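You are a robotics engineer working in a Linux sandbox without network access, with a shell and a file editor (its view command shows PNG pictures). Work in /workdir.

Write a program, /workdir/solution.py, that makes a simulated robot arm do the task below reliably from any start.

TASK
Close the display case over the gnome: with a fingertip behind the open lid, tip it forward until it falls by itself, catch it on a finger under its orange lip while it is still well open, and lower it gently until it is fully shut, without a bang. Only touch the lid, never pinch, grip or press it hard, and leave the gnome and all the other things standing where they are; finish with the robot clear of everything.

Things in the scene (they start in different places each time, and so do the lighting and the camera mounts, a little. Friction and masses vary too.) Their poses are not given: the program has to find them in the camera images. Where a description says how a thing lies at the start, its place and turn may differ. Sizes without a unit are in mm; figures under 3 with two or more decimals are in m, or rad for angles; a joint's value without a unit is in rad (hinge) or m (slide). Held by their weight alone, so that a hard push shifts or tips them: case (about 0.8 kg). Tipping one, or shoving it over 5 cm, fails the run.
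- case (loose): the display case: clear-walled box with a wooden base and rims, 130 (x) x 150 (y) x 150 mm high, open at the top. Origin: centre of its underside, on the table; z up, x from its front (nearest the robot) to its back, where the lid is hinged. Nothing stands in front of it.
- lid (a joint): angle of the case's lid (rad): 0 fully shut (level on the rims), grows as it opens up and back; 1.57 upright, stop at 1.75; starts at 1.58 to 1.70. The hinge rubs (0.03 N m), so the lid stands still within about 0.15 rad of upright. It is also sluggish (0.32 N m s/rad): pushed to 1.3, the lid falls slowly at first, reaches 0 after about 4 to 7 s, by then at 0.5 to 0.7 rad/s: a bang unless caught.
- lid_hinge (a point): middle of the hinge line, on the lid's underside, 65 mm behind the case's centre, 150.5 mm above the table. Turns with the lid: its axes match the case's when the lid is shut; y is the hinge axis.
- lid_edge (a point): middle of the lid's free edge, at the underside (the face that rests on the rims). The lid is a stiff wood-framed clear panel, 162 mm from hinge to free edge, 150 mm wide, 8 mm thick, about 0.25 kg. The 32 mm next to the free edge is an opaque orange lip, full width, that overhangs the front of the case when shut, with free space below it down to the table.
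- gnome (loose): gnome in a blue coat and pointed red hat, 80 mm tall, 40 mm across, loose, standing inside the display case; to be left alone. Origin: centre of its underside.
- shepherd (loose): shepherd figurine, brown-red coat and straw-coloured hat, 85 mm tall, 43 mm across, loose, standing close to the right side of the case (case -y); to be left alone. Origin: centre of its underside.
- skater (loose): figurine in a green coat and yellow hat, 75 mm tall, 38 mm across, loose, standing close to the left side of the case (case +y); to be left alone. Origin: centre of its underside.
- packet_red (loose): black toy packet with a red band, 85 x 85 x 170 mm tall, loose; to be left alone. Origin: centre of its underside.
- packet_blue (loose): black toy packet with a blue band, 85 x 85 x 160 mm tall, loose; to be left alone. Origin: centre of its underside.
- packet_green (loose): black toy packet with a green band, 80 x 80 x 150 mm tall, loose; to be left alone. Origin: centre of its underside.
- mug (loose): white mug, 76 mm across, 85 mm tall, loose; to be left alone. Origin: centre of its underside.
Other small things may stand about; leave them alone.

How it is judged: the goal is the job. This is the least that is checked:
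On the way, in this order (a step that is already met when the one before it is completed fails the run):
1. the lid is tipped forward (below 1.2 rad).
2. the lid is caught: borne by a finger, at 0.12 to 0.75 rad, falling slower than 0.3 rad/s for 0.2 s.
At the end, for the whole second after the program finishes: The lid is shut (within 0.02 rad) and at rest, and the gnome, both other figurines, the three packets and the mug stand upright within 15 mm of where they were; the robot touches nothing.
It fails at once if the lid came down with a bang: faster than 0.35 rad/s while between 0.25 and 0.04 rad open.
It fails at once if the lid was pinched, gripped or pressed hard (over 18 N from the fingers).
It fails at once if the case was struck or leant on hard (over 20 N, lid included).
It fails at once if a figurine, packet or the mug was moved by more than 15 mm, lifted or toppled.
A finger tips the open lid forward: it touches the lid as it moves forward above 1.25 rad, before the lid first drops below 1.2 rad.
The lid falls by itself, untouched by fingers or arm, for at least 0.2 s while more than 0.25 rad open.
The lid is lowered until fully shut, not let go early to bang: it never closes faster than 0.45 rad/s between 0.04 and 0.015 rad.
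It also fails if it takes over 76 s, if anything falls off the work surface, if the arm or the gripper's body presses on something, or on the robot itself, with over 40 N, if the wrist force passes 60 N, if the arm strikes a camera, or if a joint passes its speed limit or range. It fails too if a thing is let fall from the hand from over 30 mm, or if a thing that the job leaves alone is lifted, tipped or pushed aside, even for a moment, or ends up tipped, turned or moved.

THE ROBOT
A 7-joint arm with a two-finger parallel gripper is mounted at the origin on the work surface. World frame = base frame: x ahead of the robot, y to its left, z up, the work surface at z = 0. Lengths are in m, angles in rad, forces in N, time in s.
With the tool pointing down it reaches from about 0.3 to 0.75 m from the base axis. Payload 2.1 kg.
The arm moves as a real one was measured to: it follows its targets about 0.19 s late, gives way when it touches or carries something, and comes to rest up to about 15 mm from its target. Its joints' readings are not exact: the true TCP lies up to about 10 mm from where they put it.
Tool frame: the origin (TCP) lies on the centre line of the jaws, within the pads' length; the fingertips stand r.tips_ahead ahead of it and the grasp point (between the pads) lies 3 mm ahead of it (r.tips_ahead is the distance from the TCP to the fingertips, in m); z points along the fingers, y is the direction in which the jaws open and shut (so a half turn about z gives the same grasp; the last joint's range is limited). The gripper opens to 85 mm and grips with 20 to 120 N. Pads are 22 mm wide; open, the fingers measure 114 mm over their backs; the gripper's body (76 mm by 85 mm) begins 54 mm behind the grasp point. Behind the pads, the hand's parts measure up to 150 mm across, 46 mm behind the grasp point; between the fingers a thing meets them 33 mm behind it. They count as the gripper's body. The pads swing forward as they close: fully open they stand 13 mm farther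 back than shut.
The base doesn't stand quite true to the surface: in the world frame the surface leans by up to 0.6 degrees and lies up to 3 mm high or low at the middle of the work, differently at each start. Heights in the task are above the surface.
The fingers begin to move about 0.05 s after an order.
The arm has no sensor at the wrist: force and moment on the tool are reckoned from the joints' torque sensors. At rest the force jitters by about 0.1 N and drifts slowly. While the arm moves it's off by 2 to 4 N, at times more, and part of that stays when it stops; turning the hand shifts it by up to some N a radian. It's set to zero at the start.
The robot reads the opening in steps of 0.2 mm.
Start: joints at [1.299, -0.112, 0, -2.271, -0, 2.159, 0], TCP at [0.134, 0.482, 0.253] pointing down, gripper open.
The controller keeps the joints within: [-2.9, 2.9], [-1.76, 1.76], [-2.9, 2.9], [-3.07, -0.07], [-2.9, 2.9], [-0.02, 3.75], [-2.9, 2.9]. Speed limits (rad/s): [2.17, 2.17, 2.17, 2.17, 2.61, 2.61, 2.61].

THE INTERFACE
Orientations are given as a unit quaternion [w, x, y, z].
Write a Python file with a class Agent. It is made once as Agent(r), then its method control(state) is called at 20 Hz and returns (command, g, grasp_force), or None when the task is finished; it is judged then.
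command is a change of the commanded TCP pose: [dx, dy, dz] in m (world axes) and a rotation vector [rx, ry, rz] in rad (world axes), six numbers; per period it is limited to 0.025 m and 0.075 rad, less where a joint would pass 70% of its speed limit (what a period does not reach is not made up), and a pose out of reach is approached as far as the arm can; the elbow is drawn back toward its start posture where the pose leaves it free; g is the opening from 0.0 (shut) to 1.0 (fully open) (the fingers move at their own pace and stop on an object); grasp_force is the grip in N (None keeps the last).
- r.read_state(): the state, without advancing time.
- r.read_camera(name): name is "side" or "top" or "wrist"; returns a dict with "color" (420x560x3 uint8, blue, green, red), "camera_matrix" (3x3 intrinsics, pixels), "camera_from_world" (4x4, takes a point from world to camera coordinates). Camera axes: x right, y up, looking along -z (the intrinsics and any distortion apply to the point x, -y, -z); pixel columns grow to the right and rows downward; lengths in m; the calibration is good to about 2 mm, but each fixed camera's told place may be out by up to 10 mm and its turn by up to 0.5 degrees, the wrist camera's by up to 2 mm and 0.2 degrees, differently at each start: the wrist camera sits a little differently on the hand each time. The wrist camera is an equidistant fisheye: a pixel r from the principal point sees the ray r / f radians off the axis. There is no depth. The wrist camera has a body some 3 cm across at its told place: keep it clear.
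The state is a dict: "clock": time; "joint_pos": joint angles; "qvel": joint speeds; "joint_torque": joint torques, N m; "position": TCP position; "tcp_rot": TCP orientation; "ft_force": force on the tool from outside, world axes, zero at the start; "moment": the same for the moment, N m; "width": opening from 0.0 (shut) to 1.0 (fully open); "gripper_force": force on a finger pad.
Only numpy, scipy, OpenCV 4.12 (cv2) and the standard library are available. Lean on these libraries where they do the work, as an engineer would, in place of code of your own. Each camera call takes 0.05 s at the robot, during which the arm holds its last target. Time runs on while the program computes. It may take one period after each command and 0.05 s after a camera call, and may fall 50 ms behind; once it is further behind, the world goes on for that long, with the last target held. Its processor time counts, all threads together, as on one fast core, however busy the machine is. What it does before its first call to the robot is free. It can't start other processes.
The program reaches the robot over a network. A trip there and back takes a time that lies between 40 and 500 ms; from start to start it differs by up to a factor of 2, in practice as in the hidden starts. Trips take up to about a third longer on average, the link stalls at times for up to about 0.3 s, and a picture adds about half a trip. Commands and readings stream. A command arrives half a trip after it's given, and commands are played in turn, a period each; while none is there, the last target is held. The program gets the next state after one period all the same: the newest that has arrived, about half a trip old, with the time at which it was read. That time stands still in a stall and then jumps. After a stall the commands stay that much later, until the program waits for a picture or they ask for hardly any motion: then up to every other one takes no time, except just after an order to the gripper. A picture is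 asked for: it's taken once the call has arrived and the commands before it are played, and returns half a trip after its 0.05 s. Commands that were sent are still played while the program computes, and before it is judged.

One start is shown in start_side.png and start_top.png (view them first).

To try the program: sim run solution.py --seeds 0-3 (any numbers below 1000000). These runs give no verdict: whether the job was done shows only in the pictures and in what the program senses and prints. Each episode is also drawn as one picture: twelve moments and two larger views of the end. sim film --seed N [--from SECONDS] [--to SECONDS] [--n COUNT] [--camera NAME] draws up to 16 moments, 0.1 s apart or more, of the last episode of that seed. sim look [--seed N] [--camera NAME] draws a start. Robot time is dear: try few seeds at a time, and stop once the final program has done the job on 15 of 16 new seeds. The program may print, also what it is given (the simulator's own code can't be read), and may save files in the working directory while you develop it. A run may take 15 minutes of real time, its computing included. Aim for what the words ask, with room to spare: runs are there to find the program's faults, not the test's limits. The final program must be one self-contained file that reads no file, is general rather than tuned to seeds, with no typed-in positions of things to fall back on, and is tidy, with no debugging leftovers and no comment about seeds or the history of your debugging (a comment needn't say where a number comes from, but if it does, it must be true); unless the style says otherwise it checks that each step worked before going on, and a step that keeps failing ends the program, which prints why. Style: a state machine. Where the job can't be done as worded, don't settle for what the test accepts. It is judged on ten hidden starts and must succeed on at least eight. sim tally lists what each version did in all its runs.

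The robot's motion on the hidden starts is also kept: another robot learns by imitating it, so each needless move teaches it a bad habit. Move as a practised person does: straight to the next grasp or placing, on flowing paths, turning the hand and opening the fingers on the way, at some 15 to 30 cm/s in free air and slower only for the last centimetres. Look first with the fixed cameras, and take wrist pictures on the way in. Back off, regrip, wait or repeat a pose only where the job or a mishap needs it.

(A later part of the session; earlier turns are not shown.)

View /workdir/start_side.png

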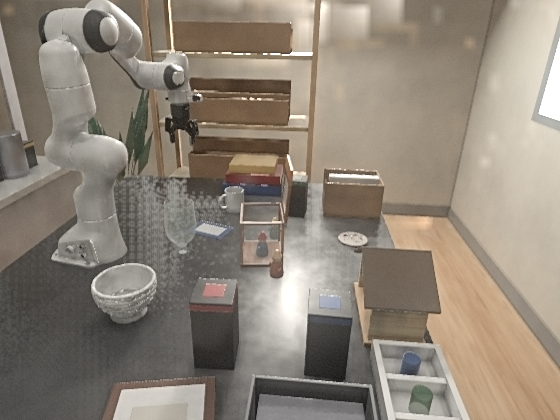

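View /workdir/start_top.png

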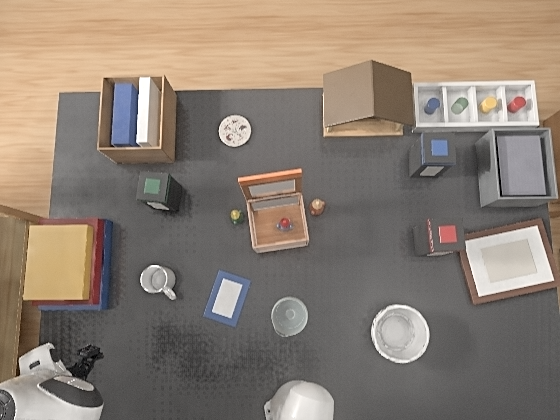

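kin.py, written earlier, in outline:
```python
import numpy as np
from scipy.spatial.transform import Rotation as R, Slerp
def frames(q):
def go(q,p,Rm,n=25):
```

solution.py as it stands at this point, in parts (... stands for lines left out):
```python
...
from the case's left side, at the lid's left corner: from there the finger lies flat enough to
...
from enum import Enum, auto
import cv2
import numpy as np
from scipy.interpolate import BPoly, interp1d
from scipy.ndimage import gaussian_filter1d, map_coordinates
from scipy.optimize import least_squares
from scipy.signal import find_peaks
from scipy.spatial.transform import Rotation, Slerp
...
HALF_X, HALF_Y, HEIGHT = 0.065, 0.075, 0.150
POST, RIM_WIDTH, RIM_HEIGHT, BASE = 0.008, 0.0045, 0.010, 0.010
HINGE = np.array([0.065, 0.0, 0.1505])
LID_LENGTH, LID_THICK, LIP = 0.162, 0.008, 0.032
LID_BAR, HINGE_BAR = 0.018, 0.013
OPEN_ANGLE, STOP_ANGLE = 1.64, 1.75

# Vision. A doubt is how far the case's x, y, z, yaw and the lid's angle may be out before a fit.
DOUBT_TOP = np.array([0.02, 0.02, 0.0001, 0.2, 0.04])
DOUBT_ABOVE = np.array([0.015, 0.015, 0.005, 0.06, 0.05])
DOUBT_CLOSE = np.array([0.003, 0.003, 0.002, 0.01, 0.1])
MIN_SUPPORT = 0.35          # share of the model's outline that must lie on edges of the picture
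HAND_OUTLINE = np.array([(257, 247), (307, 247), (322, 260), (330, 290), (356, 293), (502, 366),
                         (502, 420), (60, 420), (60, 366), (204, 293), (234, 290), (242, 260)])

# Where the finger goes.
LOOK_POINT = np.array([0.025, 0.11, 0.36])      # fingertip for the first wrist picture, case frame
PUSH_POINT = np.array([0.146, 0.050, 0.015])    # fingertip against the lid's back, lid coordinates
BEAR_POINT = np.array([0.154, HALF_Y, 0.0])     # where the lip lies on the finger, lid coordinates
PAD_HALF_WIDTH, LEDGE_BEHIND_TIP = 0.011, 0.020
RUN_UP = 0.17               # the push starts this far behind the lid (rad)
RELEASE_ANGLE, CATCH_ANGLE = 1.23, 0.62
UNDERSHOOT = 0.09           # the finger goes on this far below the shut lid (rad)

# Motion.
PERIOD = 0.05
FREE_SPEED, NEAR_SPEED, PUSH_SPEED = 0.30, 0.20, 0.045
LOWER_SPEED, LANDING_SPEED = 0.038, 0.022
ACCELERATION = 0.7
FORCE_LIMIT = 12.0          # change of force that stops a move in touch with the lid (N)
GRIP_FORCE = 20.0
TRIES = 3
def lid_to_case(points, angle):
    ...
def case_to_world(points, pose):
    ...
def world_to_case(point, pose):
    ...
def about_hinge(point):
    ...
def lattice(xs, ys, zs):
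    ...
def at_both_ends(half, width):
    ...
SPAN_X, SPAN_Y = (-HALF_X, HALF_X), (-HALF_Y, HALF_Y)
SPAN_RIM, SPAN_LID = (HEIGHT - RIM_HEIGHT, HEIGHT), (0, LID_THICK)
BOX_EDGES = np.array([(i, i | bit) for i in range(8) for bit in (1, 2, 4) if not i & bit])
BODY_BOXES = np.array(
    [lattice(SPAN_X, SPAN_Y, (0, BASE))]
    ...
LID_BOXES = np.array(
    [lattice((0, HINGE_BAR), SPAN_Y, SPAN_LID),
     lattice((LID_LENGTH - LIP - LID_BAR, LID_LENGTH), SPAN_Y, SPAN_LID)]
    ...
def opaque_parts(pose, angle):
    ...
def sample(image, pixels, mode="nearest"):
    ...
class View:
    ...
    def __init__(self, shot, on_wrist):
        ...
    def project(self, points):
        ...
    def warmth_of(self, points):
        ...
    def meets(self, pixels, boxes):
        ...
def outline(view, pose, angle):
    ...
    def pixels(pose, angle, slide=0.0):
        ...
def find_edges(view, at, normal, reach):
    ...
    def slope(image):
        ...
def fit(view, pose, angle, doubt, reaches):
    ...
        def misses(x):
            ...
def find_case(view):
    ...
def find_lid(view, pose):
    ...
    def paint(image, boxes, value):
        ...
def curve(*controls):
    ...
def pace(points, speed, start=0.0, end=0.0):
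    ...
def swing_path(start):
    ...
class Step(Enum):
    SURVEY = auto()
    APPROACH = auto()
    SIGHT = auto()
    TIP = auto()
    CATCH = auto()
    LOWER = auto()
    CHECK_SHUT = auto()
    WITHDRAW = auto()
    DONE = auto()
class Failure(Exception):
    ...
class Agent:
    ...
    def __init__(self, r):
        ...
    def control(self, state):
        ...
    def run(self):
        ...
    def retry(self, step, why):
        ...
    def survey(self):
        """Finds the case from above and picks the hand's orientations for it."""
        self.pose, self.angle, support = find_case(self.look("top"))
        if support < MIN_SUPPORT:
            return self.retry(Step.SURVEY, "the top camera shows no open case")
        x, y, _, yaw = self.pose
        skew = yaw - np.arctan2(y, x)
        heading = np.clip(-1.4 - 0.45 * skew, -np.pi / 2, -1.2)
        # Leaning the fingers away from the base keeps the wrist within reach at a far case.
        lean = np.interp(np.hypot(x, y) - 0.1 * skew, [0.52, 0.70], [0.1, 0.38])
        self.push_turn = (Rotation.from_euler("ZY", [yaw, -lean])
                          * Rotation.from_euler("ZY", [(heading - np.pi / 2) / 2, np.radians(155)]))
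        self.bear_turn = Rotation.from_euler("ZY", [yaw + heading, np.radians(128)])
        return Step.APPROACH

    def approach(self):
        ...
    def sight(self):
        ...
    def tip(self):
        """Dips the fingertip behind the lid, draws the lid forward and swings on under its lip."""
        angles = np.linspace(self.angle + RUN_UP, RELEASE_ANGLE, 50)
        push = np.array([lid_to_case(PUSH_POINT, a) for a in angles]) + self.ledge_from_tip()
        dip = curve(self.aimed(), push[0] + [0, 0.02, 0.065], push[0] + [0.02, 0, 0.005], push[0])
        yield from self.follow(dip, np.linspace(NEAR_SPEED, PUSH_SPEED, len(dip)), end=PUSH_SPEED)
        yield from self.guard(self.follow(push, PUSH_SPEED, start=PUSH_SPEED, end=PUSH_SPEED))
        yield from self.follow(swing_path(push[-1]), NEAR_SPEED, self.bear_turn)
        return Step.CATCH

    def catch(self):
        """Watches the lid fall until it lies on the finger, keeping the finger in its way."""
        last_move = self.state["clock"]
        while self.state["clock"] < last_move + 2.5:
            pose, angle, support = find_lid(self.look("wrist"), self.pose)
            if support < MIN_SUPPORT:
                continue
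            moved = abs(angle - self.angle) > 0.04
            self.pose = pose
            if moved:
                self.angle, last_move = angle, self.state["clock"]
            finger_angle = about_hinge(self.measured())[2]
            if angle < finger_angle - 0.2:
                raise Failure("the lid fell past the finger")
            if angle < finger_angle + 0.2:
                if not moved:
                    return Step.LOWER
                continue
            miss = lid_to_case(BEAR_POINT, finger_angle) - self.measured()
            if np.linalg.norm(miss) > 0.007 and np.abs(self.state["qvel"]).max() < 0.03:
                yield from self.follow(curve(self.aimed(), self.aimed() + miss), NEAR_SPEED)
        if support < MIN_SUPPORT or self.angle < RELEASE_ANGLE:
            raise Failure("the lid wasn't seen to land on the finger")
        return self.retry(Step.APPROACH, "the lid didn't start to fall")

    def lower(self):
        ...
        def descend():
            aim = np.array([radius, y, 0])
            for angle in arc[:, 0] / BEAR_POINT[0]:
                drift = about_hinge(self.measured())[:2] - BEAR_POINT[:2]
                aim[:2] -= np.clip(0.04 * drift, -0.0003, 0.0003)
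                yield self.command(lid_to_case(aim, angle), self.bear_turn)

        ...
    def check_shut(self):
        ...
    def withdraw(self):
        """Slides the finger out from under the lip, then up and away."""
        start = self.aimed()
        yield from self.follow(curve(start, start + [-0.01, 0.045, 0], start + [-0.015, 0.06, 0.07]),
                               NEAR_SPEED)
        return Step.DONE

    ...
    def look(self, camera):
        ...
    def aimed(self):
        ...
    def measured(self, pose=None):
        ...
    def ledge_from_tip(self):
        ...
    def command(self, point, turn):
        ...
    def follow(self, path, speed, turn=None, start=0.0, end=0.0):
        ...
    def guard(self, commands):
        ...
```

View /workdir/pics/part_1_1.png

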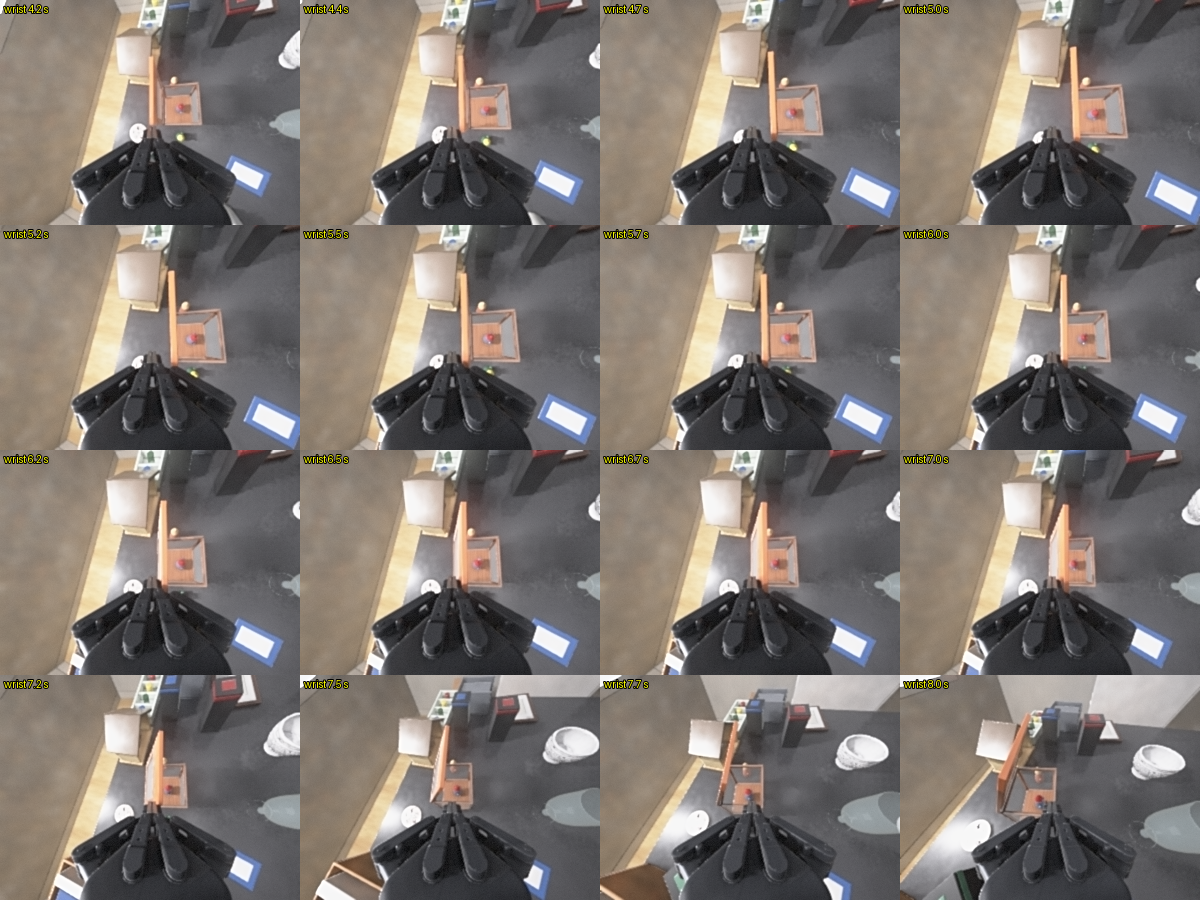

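```bash
cd /workdir; python3 - <<'E'
s=open('solution.py').read()
def rep(a,b):
    global s
    assert a in s,a
    s=s.replace(a,b)
rep("[0.025, 0.11, 0.36]","[0.025, 0.10, 0.36]")
rep("[0.154, HALF_Y","[0.152, HALF_Y")
rep("""            miss = lid_to_case(BEAR_POINT, finger_angle) - self.measured()
            if np.linalg.norm(miss) > 0.007 and np.abs(self.state["qvel"]).max() < 0.03:
""","""            may_miss = radius > LID_LENGTH - 0.002 or abs(y - HALF_Y) > 0.009
            if may_miss and np.abs(self.state["qvel"]).max() < 0.03:
                miss = lid_to_case(BEAR_POINT, finger_angle) - self.measured()
""")
rep("            finger_angle = about_hinge(self.measured())[2]\n","            radius, y, finger_angle = about_hinge(self.measured())\n")
rep("self.angle) > 0.04","self.angle) > 0.03")
rep("finger_angle + 0.2:","finger_angle + 0.15:")
rep("""                aim[:2] -= np.clip(0.04 * drift, -0.0003, 0.0003)
""","""                # The correction leaks away, since the joints' friction changes as they get going.
                leak = aim[:2] - BEAR_POINT[:2]
                aim[:2] -= np.clip(0.05 * drift + 0.02 * leak, -0.0003, 0.0003)
""")
rep("""        yield from self.follow(curve(start, start + [-0.01, 0.045, 0], start + [-0.015, 0.06, 0.07]),
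                               NEAR_SPEED)
""","""        path = curve(start, start + [-0.01, 0.04, 0.015], start + [-0.01, 0.05, 0.07])
        yield from self.follow(path, NEAR_SPEED)
""")
rep("""        angles = np.linspace(self.angle + RUN_UP, RELEASE_ANGLE, 50)
""","""        release = RELEASE_ANGLE - 0.05 * self.failures[Step.CATCH]
        angles = np.linspace(self.angle + RUN_UP, release, 50)
""")
open('solution.py','w').write(s)
E
cat solution.py dbg_tail.py > dbg.py; sim run dbg.py --seeds 3-7 | tee out.txt; OMP_NUM_THREADS=1 python3 an.py $(grep -o 'data/r_.*pkl' out.txt)
```

View /workdir/z.png

```text
seed 3: ran (17.43 s, 0.26 s of it while the program computed)
  peaks (forces smoothed over 0.04 s; joint_speed as a share of its limit): {'wrist_N': 1.8, 'joint_speed': 0.25}
  printed:
    The lid is shut and the hand is clear.
    /workdir/data/r_582_471.pkl
seed 4: ran (17.05 s, 0.39 s of it while the program computed)
  peaks (forces smoothed over 0.04 s; joint_speed as a share of its limit): {'wrist_N': 1.81, 'joint_speed': 0.23}
  printed:
    The lid is shut and the hand is clear.
    /workdir/data/r_546_427.pkl
seed 5: ran (17.17 s, 0.35 s of it while the program computed)
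  peaks (forces smoothed over 0.04 s; joint_speed as a share of its limit): {'wrist_N': 1.59, 'joint_speed': 0.2}
  printed:
    The lid is shut and the hand is clear.
    /workdir/data/r_513_457.pkl
seed 6: ran (17.6 s, 0.07 s of it while the program computed)
  peaks (forces smoothed over 0.04 s; joint_speed as a share of its limit): {'wrist_N': 1.68, 'joint_speed': 0.27}
  printed:
    The lid is shut and the hand is clear.
    /workdir/data/r_461_544.pkl
seed 7: ran (17.12 s, 0.13 s of it while the program computed)
  peaks (forces smoothed over 0.04 s; joint_speed as a share of its limit): {'wrist_N': 2.85, 'joint_speed': 0.25}
  printed:
    The lid is shut and the hand is clear.
    /workdir/data/r_571_675.pkl
seed 3 drawn, picture: /workdir/pics/film_17_3.png
seed 4 drawn, picture: /workdir/pics/film_17_4.png
seed 5 drawn, picture: /workdir/pics/film_17_5.png
seed 6 drawn, picture: /workdir/pics/film_17_6.png
seed 7 drawn, picture: /workdir/pics/film_17_7.png
5 run
data/r_582_471.pkl
   0.28 SURVEY     [ 0.5824 -0.0281  0.      0.2273] a 1.620 sup 0.91 cpu 0.098 
   3.27 SIGHT      [ 0.5883 -0.0247  0.0017  0.2663] a 1.601 sup 0.78 cpu 0.060 
   8.24 CATCH      [ 0.5852 -0.0199 -0.0004  0.219 ] a 1.219 sup 0.28 cpu 0.143 [0.1529 0.0726 0.5722]
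   8.75 CATCH      [ 0.5821 -0.0222 -0.0019  0.2563] a 0.954 sup 0.90 cpu 0.043 [0.1474 0.0749 0.611 ]
   9.15 CATCH      [ 0.5821 -0.0219 -0.002   0.2573] a 0.827 sup 0.80 cpu 0.044 [0.1474 0.0746 0.6112]
   9.55 CATCH      [ 0.5827 -0.0215 -0.002   0.2608] a 0.662 sup 0.70 cpu 0.053 [0.1478 0.0746 0.6097]
   9.94 CATCH      [ 0.583  -0.0214 -0.0018  0.2624] a 0.621 sup 0.74 cpu 0.055 [0.1478 0.0747 0.608 ]
  10.34 CATCH      [ 0.583  -0.0214 -0.0018  0.2623] a 0.621 sup 0.73 cpu 0.055 [0.1478 0.0747 0.6083]
  15.14 CHECK_SHUT [ 0.5836 -0.0202 -0.0009  0.2741] a -0.011 sup 0.72 cpu 0.052 [ 0.1541  0.0748 -0.0904]
   lower: r 0.1478 0.1547 y 0.0727 0.0758 w max 0.239 below .3 0.157
data/r_546_427.pkl
   0.24 SURVEY     [ 0.547  -0.0722  0.     -0.4821] a 1.657 sup 0.94 cpu 0.138 
   3.40 SIGHT      [ 0.5579 -0.0803  0.0044 -0.4237] a 1.669 sup 0.84 cpu 0.076 
   8.66 CATCH      [ 0.5612 -0.0822  0.0002 -0.4218] a 0.975 sup 0.79 cpu 0.064 [0.1569 0.0804 0.5881]
   9.03 CATCH      [ 0.5595 -0.0809 -0.0012 -0.429 ] a 0.877 sup 0.79 cpu 0.065 [0.1556 0.0771 0.6043]
   9.35 CATCH      [ 0.5596 -0.0806 -0.0008 -0.4291] a 0.761 sup 0.69 cpu 0.068 [0.1553 0.0768 0.6022]
   9.72 CATCH      [ 0.5579 -0.0769  0.0024 -0.4437] a 0.622 sup 0.85 cpu 0.064 [0.1518 0.0732 0.5926]
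  10.08 CATCH      [ 0.558  -0.0769  0.0024 -0.4438] a 0.620 sup 0.84 cpu 0.072 [0.1518 0.0732 0.5919]
  14.76 CHECK_SHUT [ 0.562  -0.0777  0.0054 -0.4416] a -0.012 sup 0.59 cpu 0.074 [ 0.1542  0.0734 -0.087 ]
   lower: r 0.1505 0.1536 y 0.073 0.0752 w max 0.238 below .3 0.146
data/r_513_457.pkl
   0.20 SURVEY     [ 0.5134 -0.0423 -0.     -0.2184] a 1.691 sup 0.89 cpu 0.131 
   3.08 SIGHT      [ 0.5215 -0.0479  0.0025 -0.1693] a 1.712 sup 0.91 cpu 0.076 
   8.38 CATCH      [ 0.5181 -0.0461 -0.0027 -0.173 ] a 1.099 sup 0.91 cpu 0.065 [0.154  0.0781 0.6264]
   8.71 CATCH      [ 0.5172 -0.0449 -0.0025 -0.1809] a 1.037 sup 0.94 cpu 0.192 [0.1521 0.0744 0.6288]
   9.09 CATCH      [ 0.5212 -0.0516 -0.0079 -0.1688] a 0.932 sup 0.82 cpu 0.069 [0.1586 0.0811 0.6407]
   9.38 CATCH      [ 0.5212 -0.0509 -0.0074 -0.1654] a 0.848 sup 0.78 cpu 0.063 [0.158  0.0805 0.6399]
   9.70 CATCH      [ 0.521  -0.0496 -0.006  -0.1609] a 0.737 sup 0.74 cpu 0.067 [0.1566 0.0796 0.6354]
  10.00 CATCH      [ 0.5188 -0.047  -0.0024 -0.1633] a 0.641 sup 0.69 cpu 0.066 [0.1526 0.0772 0.626 ]
  10.27 CATCH      [ 0.5186 -0.0467 -0.0026 -0.1719] a 0.633 sup 0.70 cpu 0.064 [0.153  0.0764 0.6252]
  14.97 CHECK_SHUT [ 0.5206 -0.0452 -0.0034 -0.1638] a 0.022 sup 0.76 cpu 0.072 [ 0.1541  0.0728 -0.0735]
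   lower: r 0.1523 0.1531 y 0.0737 0.0765 w max 0.25 below .3 0.156
data/r_461_544.pkl
   0.30 SURVEY     [0.4612 0.0443 0.     0.1931] a 1.735 sup 0.85 cpu 0.137 
   2.84 SIGHT      [0.4678 0.0453 0.0034 0.2287] a 1.778 sup 0.94 cpu 0.099 
   8.43 CATCH      [ 0.47    0.0435 -0.0047  0.2269] a 1.091 sup 0.84 cpu 0.086 [0.1599 0.0811 0.6197]
   8.85 CATCH      [ 0.4683  0.0432 -0.0045  0.2243] a 1.007 sup 0.92 cpu 0.055 [0.1578 0.0798 0.6238]
   9.26 CATCH      [ 0.4683  0.0442 -0.0034  0.226 ] a 0.891 sup 0.84 cpu 0.039 [0.1572 0.0789 0.6182]
   9.68 CATCH      [ 0.4656  0.0461 -0.0008  0.224 ] a 0.769 sup 0.77 cpu 0.073 [0.154  0.0763 0.6118]
  10.11 CATCH      [ 0.4647  0.0468 -0.0004  0.2203] a 0.622 sup 0.84 cpu 0.096 [0.1534 0.0753 0.6116]
  10.51 CATCH      [ 0.4648  0.0467 -0.0003  0.2204] a 0.616 sup 0.80 cpu 0.056 [0.1535 0.0753 0.6108]
  15.29 CHECK_SHUT [ 0.4669  0.0489 -0.0002  0.2245] a 0.022 sup 0.68 cpu 0.051 [ 0.1561  0.0723 -0.0762]
   lower: r 0.1519 0.1537 y 0.0736 0.0759 w max 0.261 below .3 0.149
data/r_571_675.pkl
   0.19 SURVEY     [ 0.5712  0.1759 -0.      0.017 ] a 1.621 sup 0.86 cpu 0.131 
   2.76 SIGHT      [0.5778 0.1718 0.0049 0.049 ] a 1.644 sup 0.92 cpu 0.083 
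   7.63 CATCH      [0.5784 0.1726 0.0005 0.0418] a 1.097 sup 0.81 cpu 0.071 [0.1529 0.0791 0.5957]
   7.90 CATCH      [ 0.5786  0.1716 -0.0007  0.0408] a 1.056 sup 0.87 cpu 0.077 [0.1526 0.0771 0.6035]
   8.20 CATCH      [0.5766 0.1735 0.0022 0.0382] a 0.992 sup 0.91 cpu 0.075 [0.1495 0.075  0.5948]
   8.47 CATCH      [ 0.579   0.1716 -0.0002  0.0444] a 0.929 sup 0.84 cpu 0.081 [0.1524 0.0774 0.6009]
   8.74 CATCH      [ 0.579   0.1719 -0.0003  0.0496] a 0.863 sup 0.78 cpu 0.063 [0.1521 0.0773 0.6024]
   9.01 CATCH      [0.5789 0.1717 0.0003 0.0513] a 0.787 sup 0.73 cpu 0.064 [0.1515 0.0776 0.6003]
   9.28 CATCH      [0.5781 0.1734 0.0017 0.0547] a 0.707 sup 0.71 cpu 0.063 [0.15   0.0761 0.5965]
   9.54 CATCH      [0.5758 0.1754 0.0039 0.0388] a 0.633 sup 0.76 cpu 0.060 [0.1479 0.0731 0.588 ]
   9.80 CATCH      [0.5764 0.175  0.0035 0.0438] a 0.601 sup 0.73 cpu 0.065 [0.1483 0.0738 0.5891]
  10.07 CATCH      [0.5764 0.1749 0.0035 0.044 ] a 0.601 sup 0.74 cpu 0.065 [0.1483 0.0739 0.5895]
  14.88 CHECK_SHUT [0.5785 0.1764 0.0026 0.0416] a 0.012 sup 0.83 cpu 0.059 [ 0.1521  0.0713 -0.0627]
   lower: r 0.1483 0.1534 y 0.0738 0.0756 w max 0.226 below .3 0.15
```

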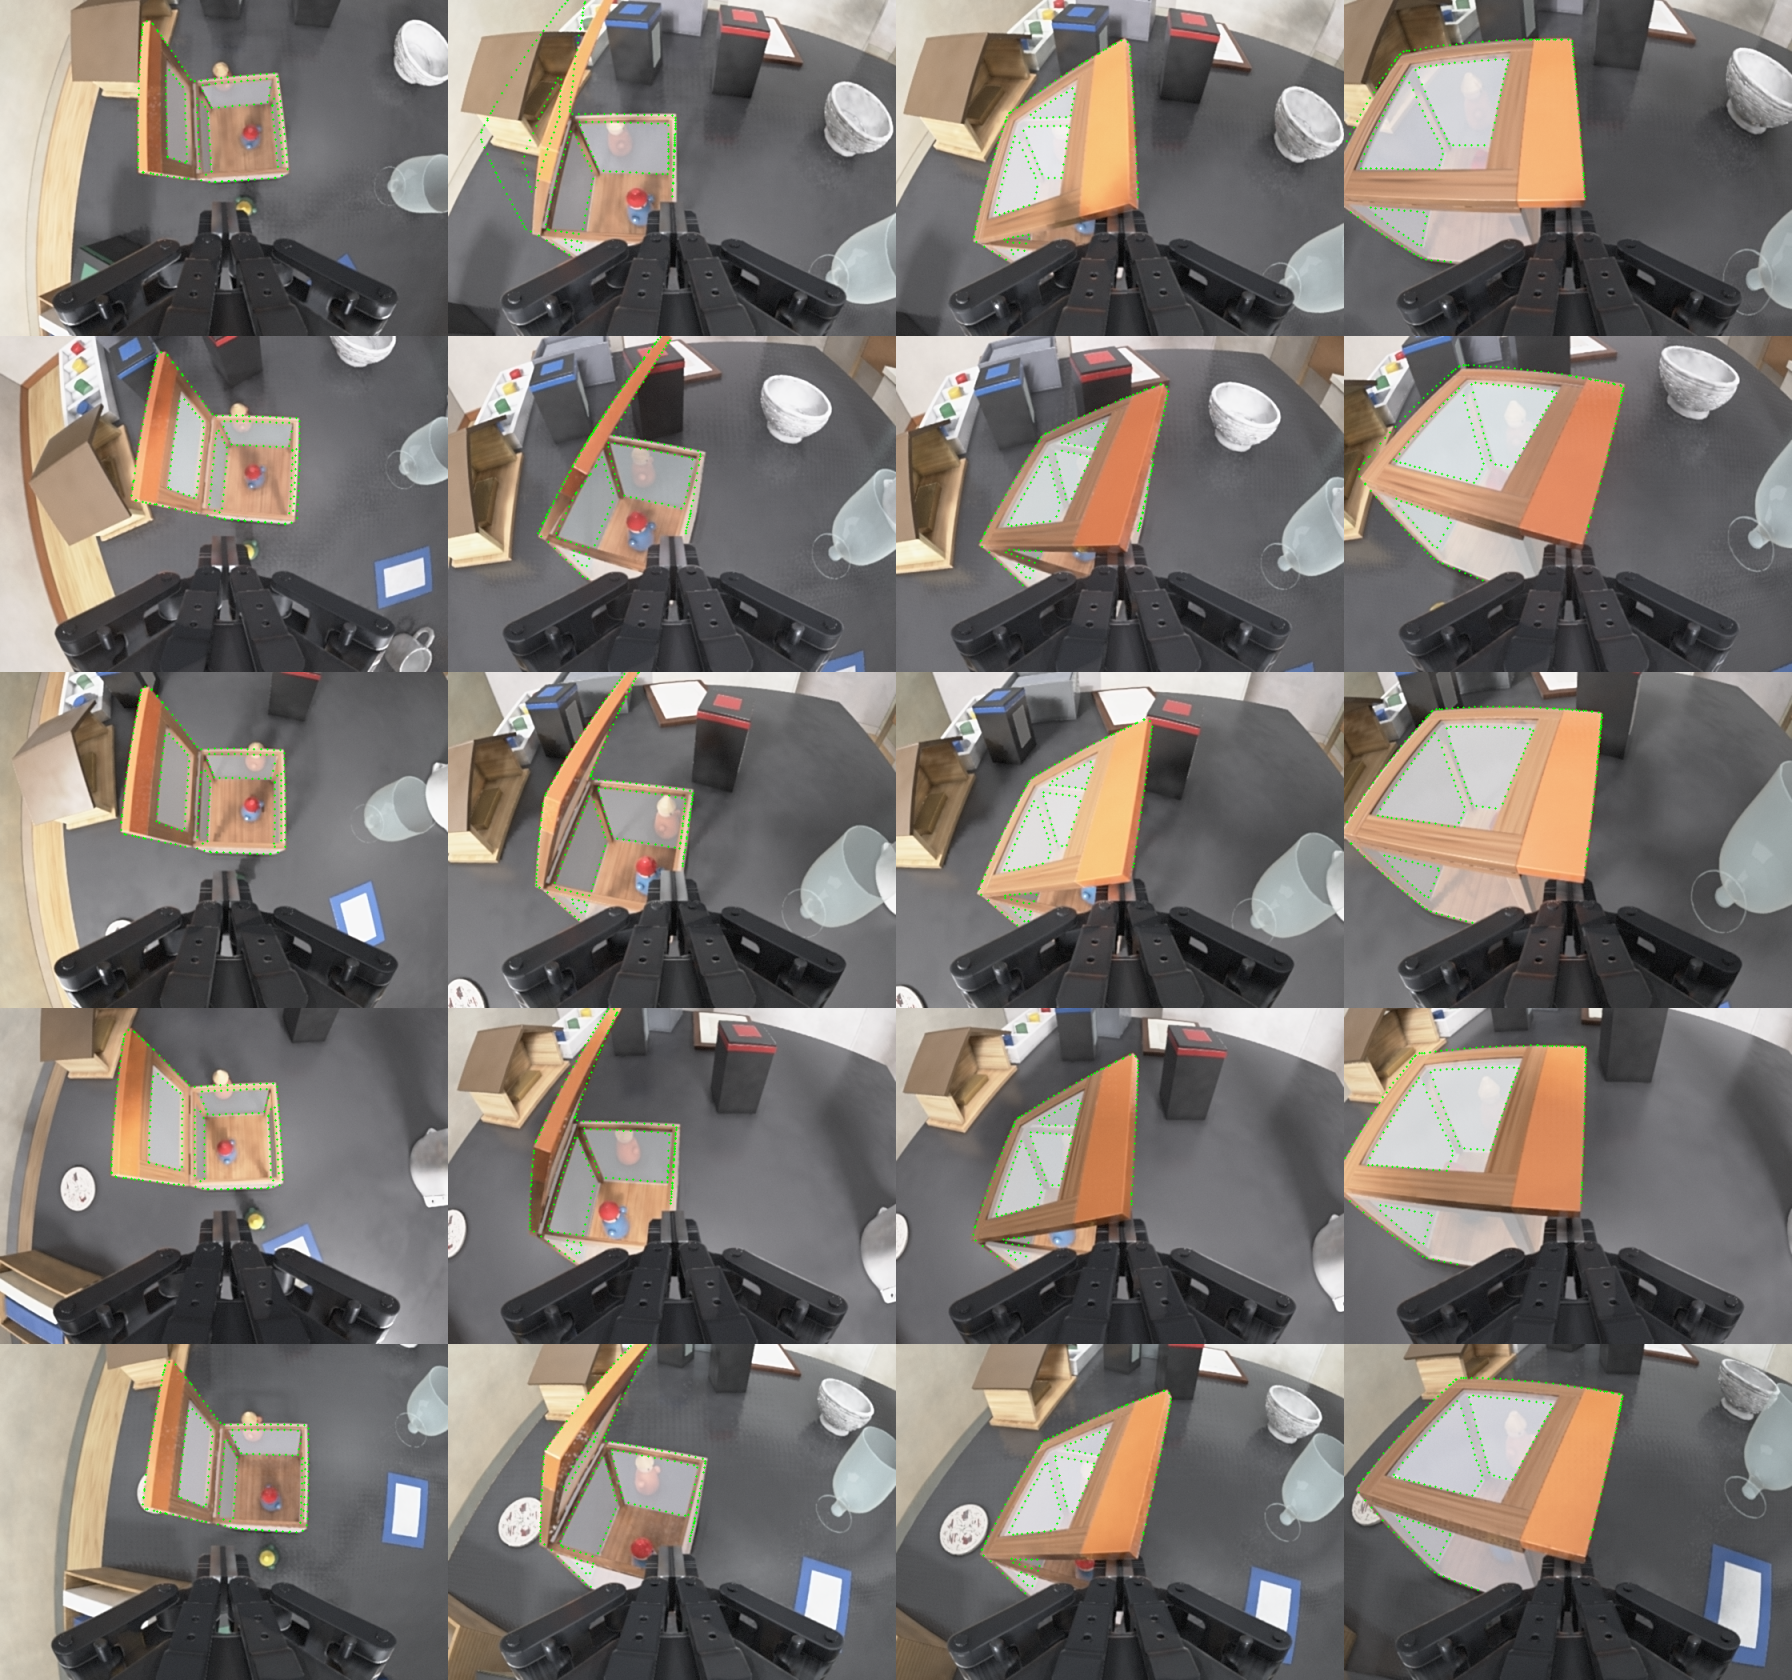

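```bash
cd /workdir; sim film --seed 7 --from 4.4 --to 7.4 --n 16 --camera wrist; cat > clr.py <<'E'
import pickle,sys
from solution import *
import kin
def back(v,u,z):
    d=np.r_[(u-v.centre)/v.focal,1]@v.turn;e=-v.shift@v.turn;return e+d*(z-e[2])/d[2]
L=np.linspace;th=L(0,6.28,24)
hand=np.r_[lattice((-.011,.011),(-.007,.007),(.022,)),lattice((-.02,.02),L(-.068,.068,15),(-.04,-.06)),np.array([(.045*np.cos(t),.045*np.sin(t),z) for t in th for z in L(-.051,-.15,10)]),np.array([(.06*np.cos(t),.06*np.sin(t),z) for t in th for z in L(-.16,-.3,10)])]
def cyl(P,c,r,h):return np.hypot(np.maximum(np.linalg.norm(P[:,:2]-c[:2],axis=1)-r,0),np.maximum(P[:,2]-h,0)).min()
for fn in sys.argv[1:]:
    log,shots=pickle.load(open(fn,'rb'));v=View(shots[0][1],False);b,g,r=v.channels
    m=((g-r>15)&(g-b>8)&(g>100)).astype(np.uint8);m[:,280:]=0;m=cv2.morphologyEx(m,cv2.MORPH_OPEN,np.ones((7,7)));n,_,s,c=cv2.connectedComponentsWithStats(m)
    G=back(v,c[1+s[1:,4].argmax()],.15) if n>1 else np.full(3,9.);pose=shots[1][4]
    P=np.concatenate([l[0]['position']+Rotation.from_quat(l[0]['tcp_rot'],scalar_first=True).apply(hand) for l in log]);Q=np.array([l[0]['joint_pos'] for l in log])
    print(fn,pose,'green in case',world_to_case(G,pose)[:2],'clear %.3f'%cyl(P,G,.057,.15),'glass(if there) %.3f'%cyl(P,np.array([.262,.02]),.048,.18),'q4',Q[:,3].min().round(2),Q[:,3].max().round(2))
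E
python3 clr.py data/r_*
```

View /workdir/plot.png

View /workdir/pics/film_17_7.png

View /workdir/pics/part_7_2.png

```text
picture: /workdir/pics/part_2_7.png
data/r_461_544.pkl [0.46 0.04 0.   0.19] green in case [0.23 0.37] clear 0.257 glass(if there) 0.041 q4 -2.56 -1.9
data/r_513_457.pkl [ 0.51 -0.04 -0.   -0.22] green in case [-0.02  0.51] clear 0.177 glass(if there) 0.077 q4 -2.27 -1.62
data/r_533_468.pkl [ 0.53 -0.03  0.   -0.32] green in case [-0.05  0.48] clear 0.158 glass(if there) 0.105 q4 -2.27 -1.58
data/r_546_427.pkl [ 0.55 -0.07  0.   -0.48] green in case [-0.17  0.48] clear 0.146 glass(if there) 0.145 q4 -2.27 -1.44
data/r_571_675.pkl [ 0.57  0.18 -0.    0.02] green in case [0.04 0.24] clear 0.052 glass(if there) 0.228 q4 -2.27 -1.37
data/r_582_471.pkl [ 0.58 -0.03  0.    0.23] green in case [0.26 0.23] clear 0.214 glass(if there) 0.095 q4 -2.36 -1.69
data/r_617_536.pkl [ 0.62  0.04 -0.    0.22] green in case [0.11 0.24] clear 0.098 glass(if there) 0.151 q4 -2.27 -1.52
```

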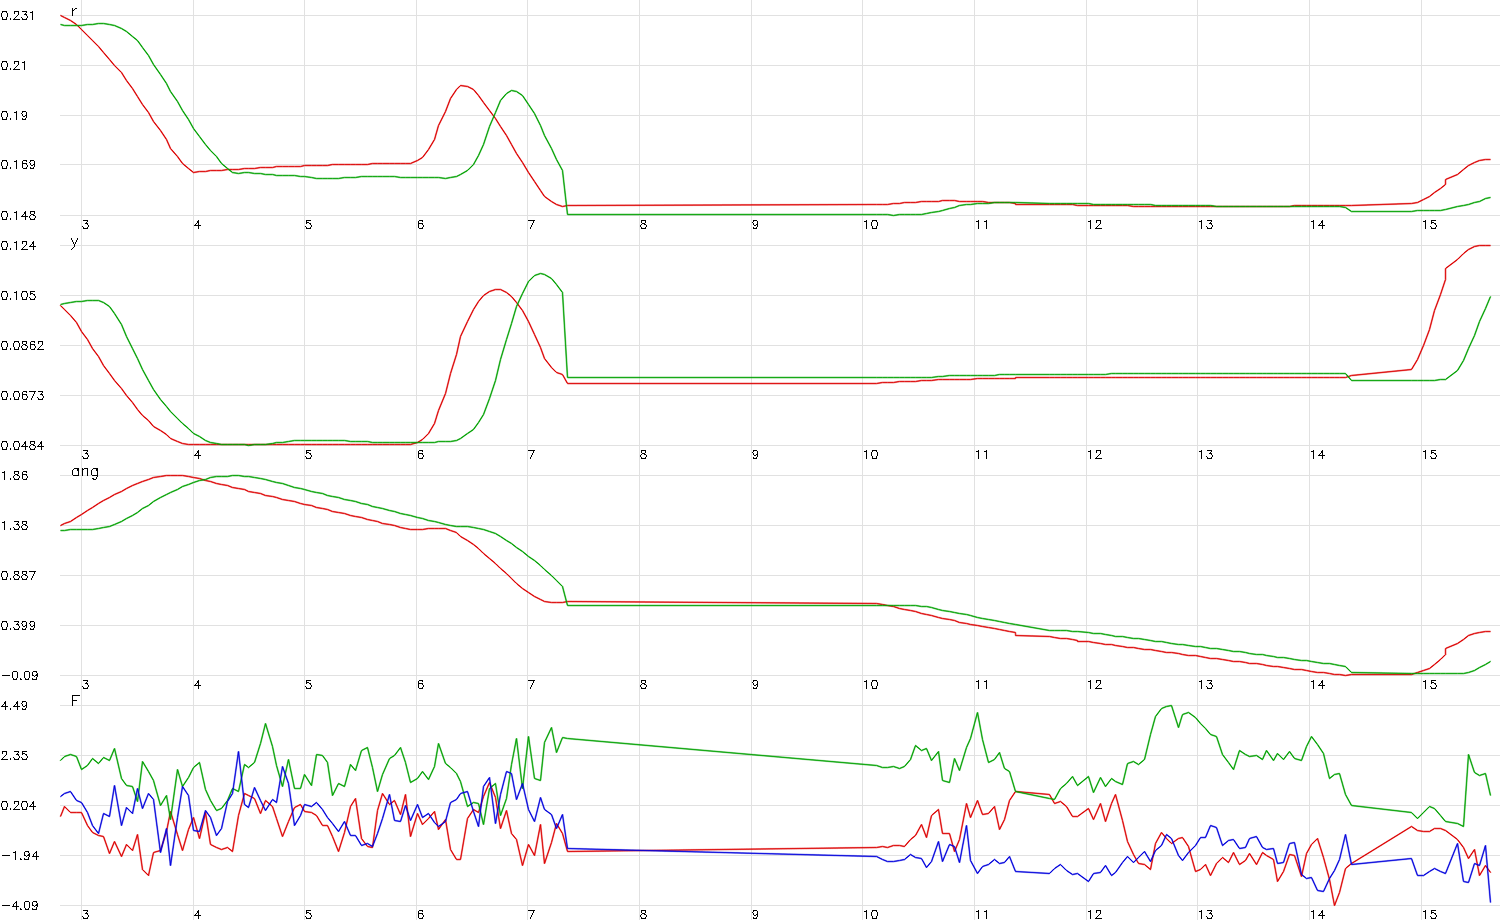

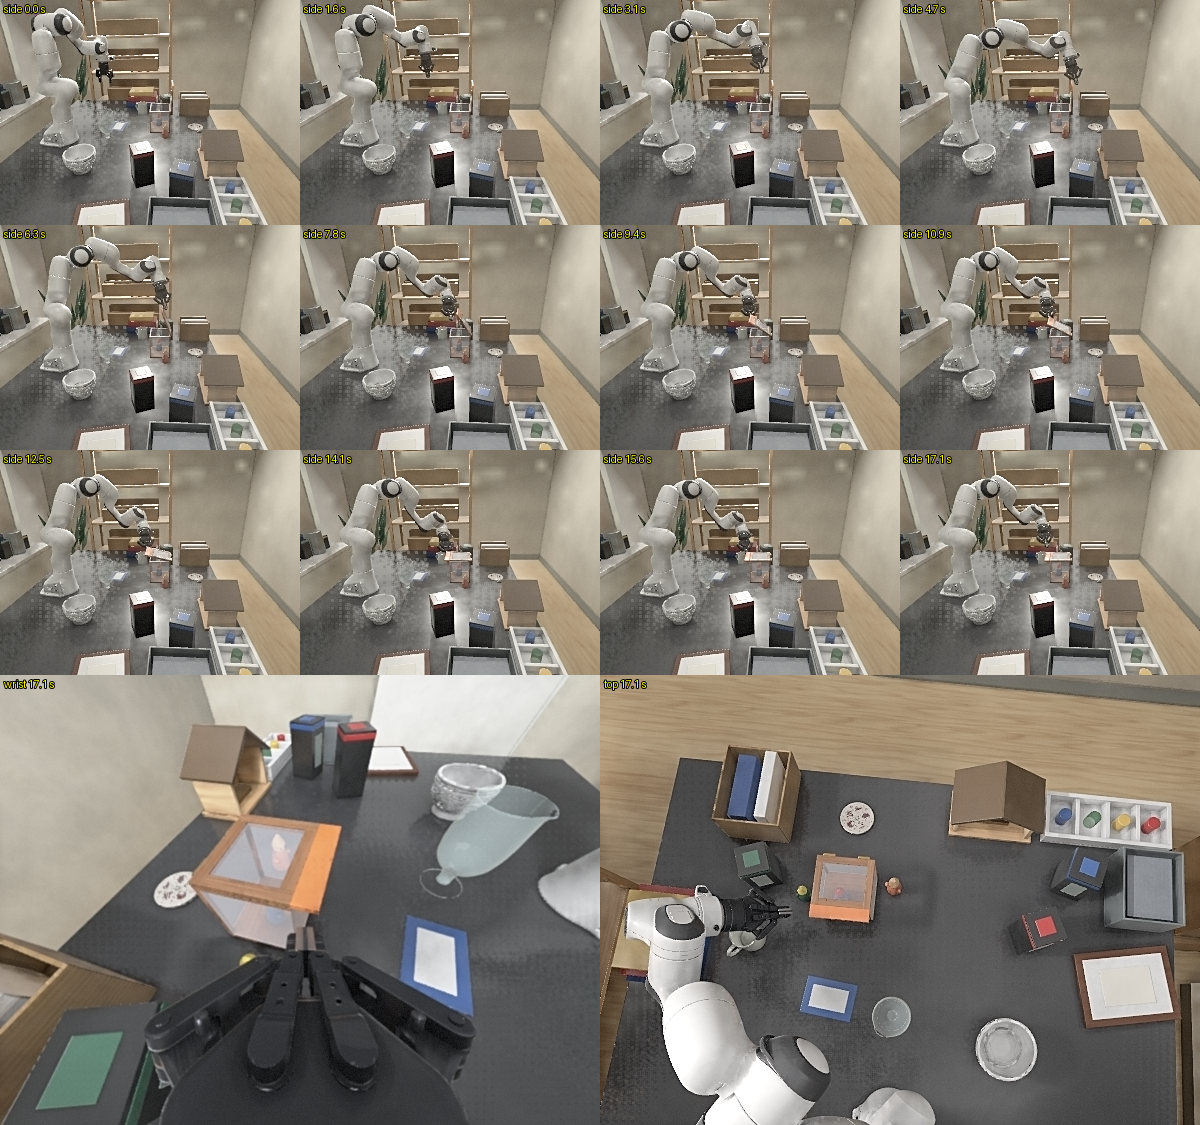

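```text
The path /workdir/pics/part_7_2.png does not exist. Please provide a valid path.
```

View /workdir/pics/part_2_7.png

```bash
cd /workdir; sim film --seed 7 --from 10 --to 16 --n 16 --camera wrist
```

View /workdir/pics/part_3_7.png

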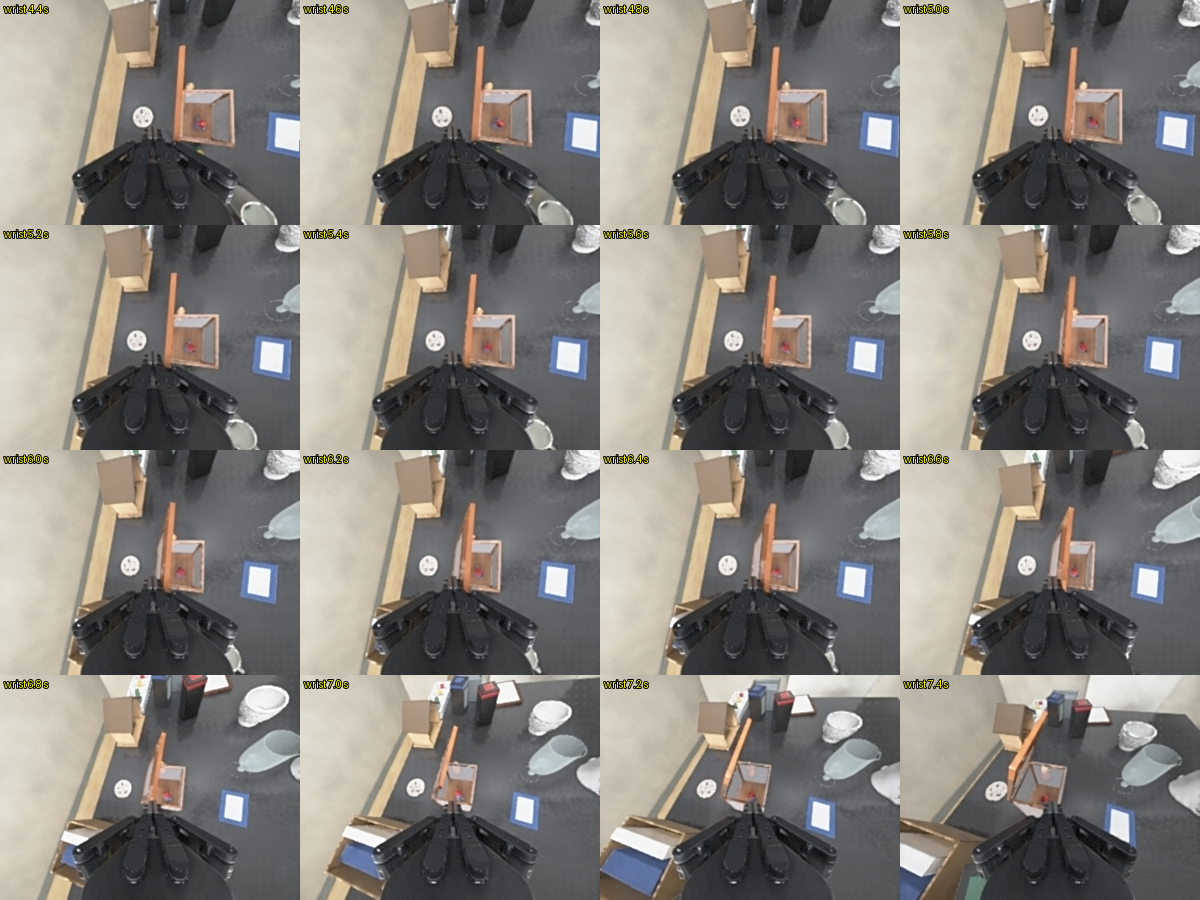

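```text
picture: /workdir/pics/part_3_7.png
```

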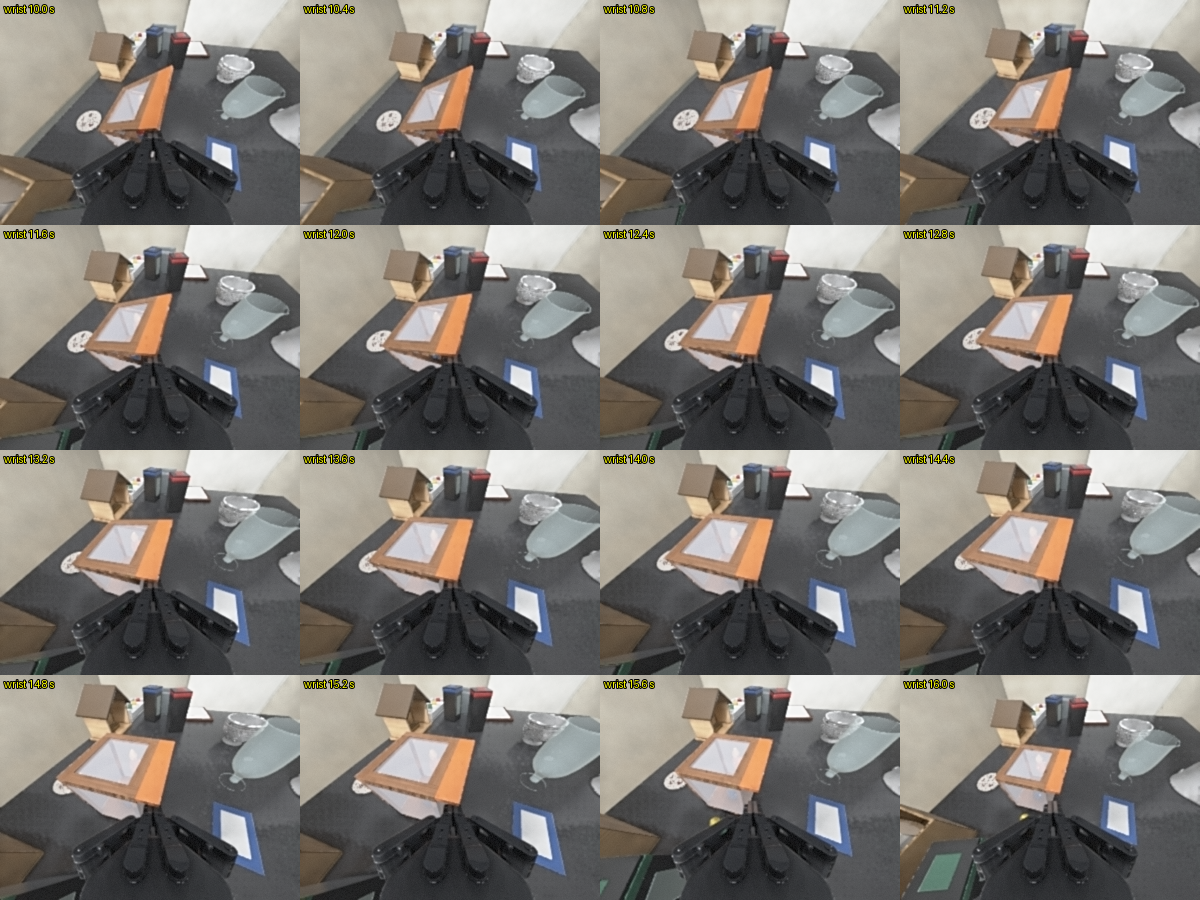

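```bash
cd /workdir; cat > sag.py <<'E'
import pickle,sys
from solution import *
for fn in sys.argv[1:]:
    log,shots=pickle.load(open(fn,'rb'));pose=shots[2][4]
    T=np.array([about_hinge(world_to_case(l[0]['position']+Rotation.from_quat(l[0]['tcp_rot'],scalar_first=True).apply([0,0,.022]),pose)) for l in log if l[2]=='TIP'])
    k=(T[:,1]<.056)&(T[:,2]<1.75)&(T[:,2]>1.42);print(fn,'tip r in push %.4f %.4f'%(T[k,0].min(),T[k,0].max()),'release %.3f'%(T[(T[:,0]<.16)&(T[:,1]<.06),2].min()-.1))
E
python3 sag.py data/r_*
python3 - <<'E'
s=open('solution.py').read()
def rep(a,b):
    global s
    assert a in s,a
    s=s.replace(a,b)
rep("[0.146, 0.050, 0.015]","[0.151, 0.050, 0.015]")
rep("[0.52, 0.70], [0.1, 0.38]","[0.55, 0.70], [0.03, 0.35]")
rep("np.radians(155)","np.radians(162)")
rep("RUN_UP = 0.17","RUN_UP = 0.15")
rep("MIN_SUPPORT = 0.35 ","MIN_SUPPORT = 0.42 ")
open('solution.py','w').write(s)
E
OMP_NUM_THREADS=1 python3 chk.py
```

```text
data/r_461_544.pkl tip r in push 0.1403 0.1419 release 1.262
data/r_513_457.pkl tip r in push 0.1419 0.1427 release 1.253
data/r_533_468.pkl tip r in push 0.1418 0.1427 release 1.247
data/r_546_427.pkl tip r in push 0.1414 0.1431 release 1.249
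data/r_571_675.pkl tip r in push 0.1410 0.1421 release 1.245
data/r_582_471.pkl tip r in push 0.1407 0.1428 release 1.260
data/r_617_536.pkl tip r in push 0.1406 0.1430 release 1.252
0.55 0 0 n 49 145 q4 -1.44 [ 0.94  0.29 -0.41 -2.28 -0.81  2.   -0.66] err 0.0 rot 0.028 qd 0.7000000000000001
  dip [75, 70, 61, 49, 40, 33, 25, 20, 19, 22, 22, 19, 16, 12, 8, 3, 1, 1, 0, 0]
  swing [2, 3, 5, 8, 10, 13, 18, 23, 25, 26, 25, 24, 24, 25, 28, 32, 38, 43, 45, 44, 43, 41, 40, 37, 34, 32, 31] 1.04
  swing [6, 8, 11, 14, 17, 20, 24, 27, 29, 29, 28, 26, 24, 22, 21, 20, 21, 23, 26, 28, 31, 31, 28, 24, 20, 18, 16] 0.78
0.45 0 0.42 n 42 138 q4 -2.05 [ 0.91 -0.13 -0.29 -2.8  -1.1   2.05 -0.5 ] err 0.0 rot 0.028 qd 0.8400000000000001
  dip [75, 70, 61, 49, 40, 33, 26, 20, 20, 23, 23, 20, 17, 13, 9, 4, 1, 2, 0, 0]
  swing [3, 4, 6, 8, 10, 14, 19, 23, 25, 25, 25, 24, 24, 26, 29, 33, 39, 42, 40, 38, 37, 36, 34, 29, 26, 24, 24] 1.04
  swing [7, 9, 12, 15, 18, 21, 25, 27, 29, 30, 28, 26, 23, 22, 20, 20, 21, 23, 27, 29, 30, 28, 24, 20, 17, 15, 14] 0.78
0.45 0 -0.42 n 47 143 q4 -1.73 [ 0.98  0.3  -0.36 -2.24 -0.59  1.83 -0.54] err 0.0 rot 0.029 qd 0.6
  dip [74, 70, 61, 50, 41, 33, 25, 19, 19, 22, 21, 18, 15, 10, 7, 2, 1, 0, 0, 0]
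  swing [1, 3, 5, 7, 9, 13, 18, 22, 25, 26, 25, 25, 24, 25, 28, 32, 37, 42, 47, 50, 49, 48, 46, 44, 41, 39, 37] 1.04
  swing [5, 7, 10, 13, 16, 20, 23, 27, 28, 29, 28, 26, 25, 23, 22, 21, 21, 23, 25, 28, 30, 31, 31, 27, 23, 20, 18] 0.78
0.66 0 0.42 n 52 148 q4 -1.37 [ 0.86  0.34 -0.51 -2.25 -1.06  2.25 -0.79] err 0.0 rot 0.029 qd 0.9199999999999999
  dip [76, 71, 62, 50, 41, 32, 25, 20, 20, 23, 20, 18, 13, 10, 6, 2, 0, 0, 0, 0]
  swing [3, 4, 6, 8, 10, 13, 18, 22, 25, 26, 25, 25, 25, 26, 30, 34, 39, 43, 40, 38, 37, 36, 34, 30, 26, 24, 24] 1.04
  swing [7, 9, 12, 15, 17, 20, 24, 27, 28, 29, 28, 26, 24, 22, 21, 20, 21, 24, 27, 29, 31, 28, 24, 20, 17, 15, 14] 0.78
0.66 0 -0.42 n 57 153 q4 -1.01 [ 0.76  0.78 -0.39 -1.52 -0.52  1.75 -0.87] err 0.0 rot 0.03 qd 1.0
  dip [77, 73, 63, 52, 41, 30, 23, 18, 19, 18, 15, 11, 6, 3, 0, 0, 0, 0, 0, 0]
  swing [1, 3, 5, 7, 8, 11, 15, 20, 24, 26, 27, 27, 26, 27, 29, 33, 38, 43, 47, 51, 50, 48, 46, 44, 41, 39, 37] 1.04
  swing [5, 7, 10, 13, 16, 18, 21, 25, 27, 27, 27, 27, 25, 24, 23, 22, 22, 24, 26, 28, 30, 32, 31, 27, 23, 20, 18] 0.78
0.66 0.35 -0.42 n 46 142 q4 -1.01 [ 1.04  0.76 -0.3  -1.51 -0.58  1.73 -0.84] err 0.0 rot 0.03 qd 1.0
  dip [77, 73, 63, 52, 41, 30, 23, 18, 19, 18, 15, 11, 6, 3, 0, 0, 0, 0, 0, 0]
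  swing [1, 3, 5, 7, 8, 11, 15, 20, 24, 26, 27, 27, 26, 27, 29, 33, 38, 43, 47, 51, 50, 48, 46, 44, 41, 39, 37] 1.04
  swing [5, 7, 10, 13, 16, 18, 21, 25, 27, 27, 27, 27, 25, 24, 23, 22, 22, 24, 26, 28, 30, 32, 31, 27, 23, 20, 18] 0.78
0.45 -0.35 0.42 n 51 147 q4 -2.05 [ 0.72 -0.14 -0.46 -2.8  -1.12  2.03 -0.49] err 0.0 rot 0.028 qd 0.68
  dip [75, 70, 61, 49, 40, 33, 26, 20, 20, 23, 23, 20, 17, 13, 9, 4, 1, 2, 0, 0]
  swing [3, 4, 6, 8, 10, 14, 19, 23, 25, 25, 25, 24, 24, 26, 29, 33, 39, 42, 40, 38, 37, 36, 34, 29, 26, 24, 24] 1.04
  swing [7, 9, 12, 15, 18, 21, 25, 27, 29, 30, 28, 26, 23, 22, 20, 20, 21, 23, 27, 29, 30, 28, 24, 20, 17, 15, 14] 0.78
```

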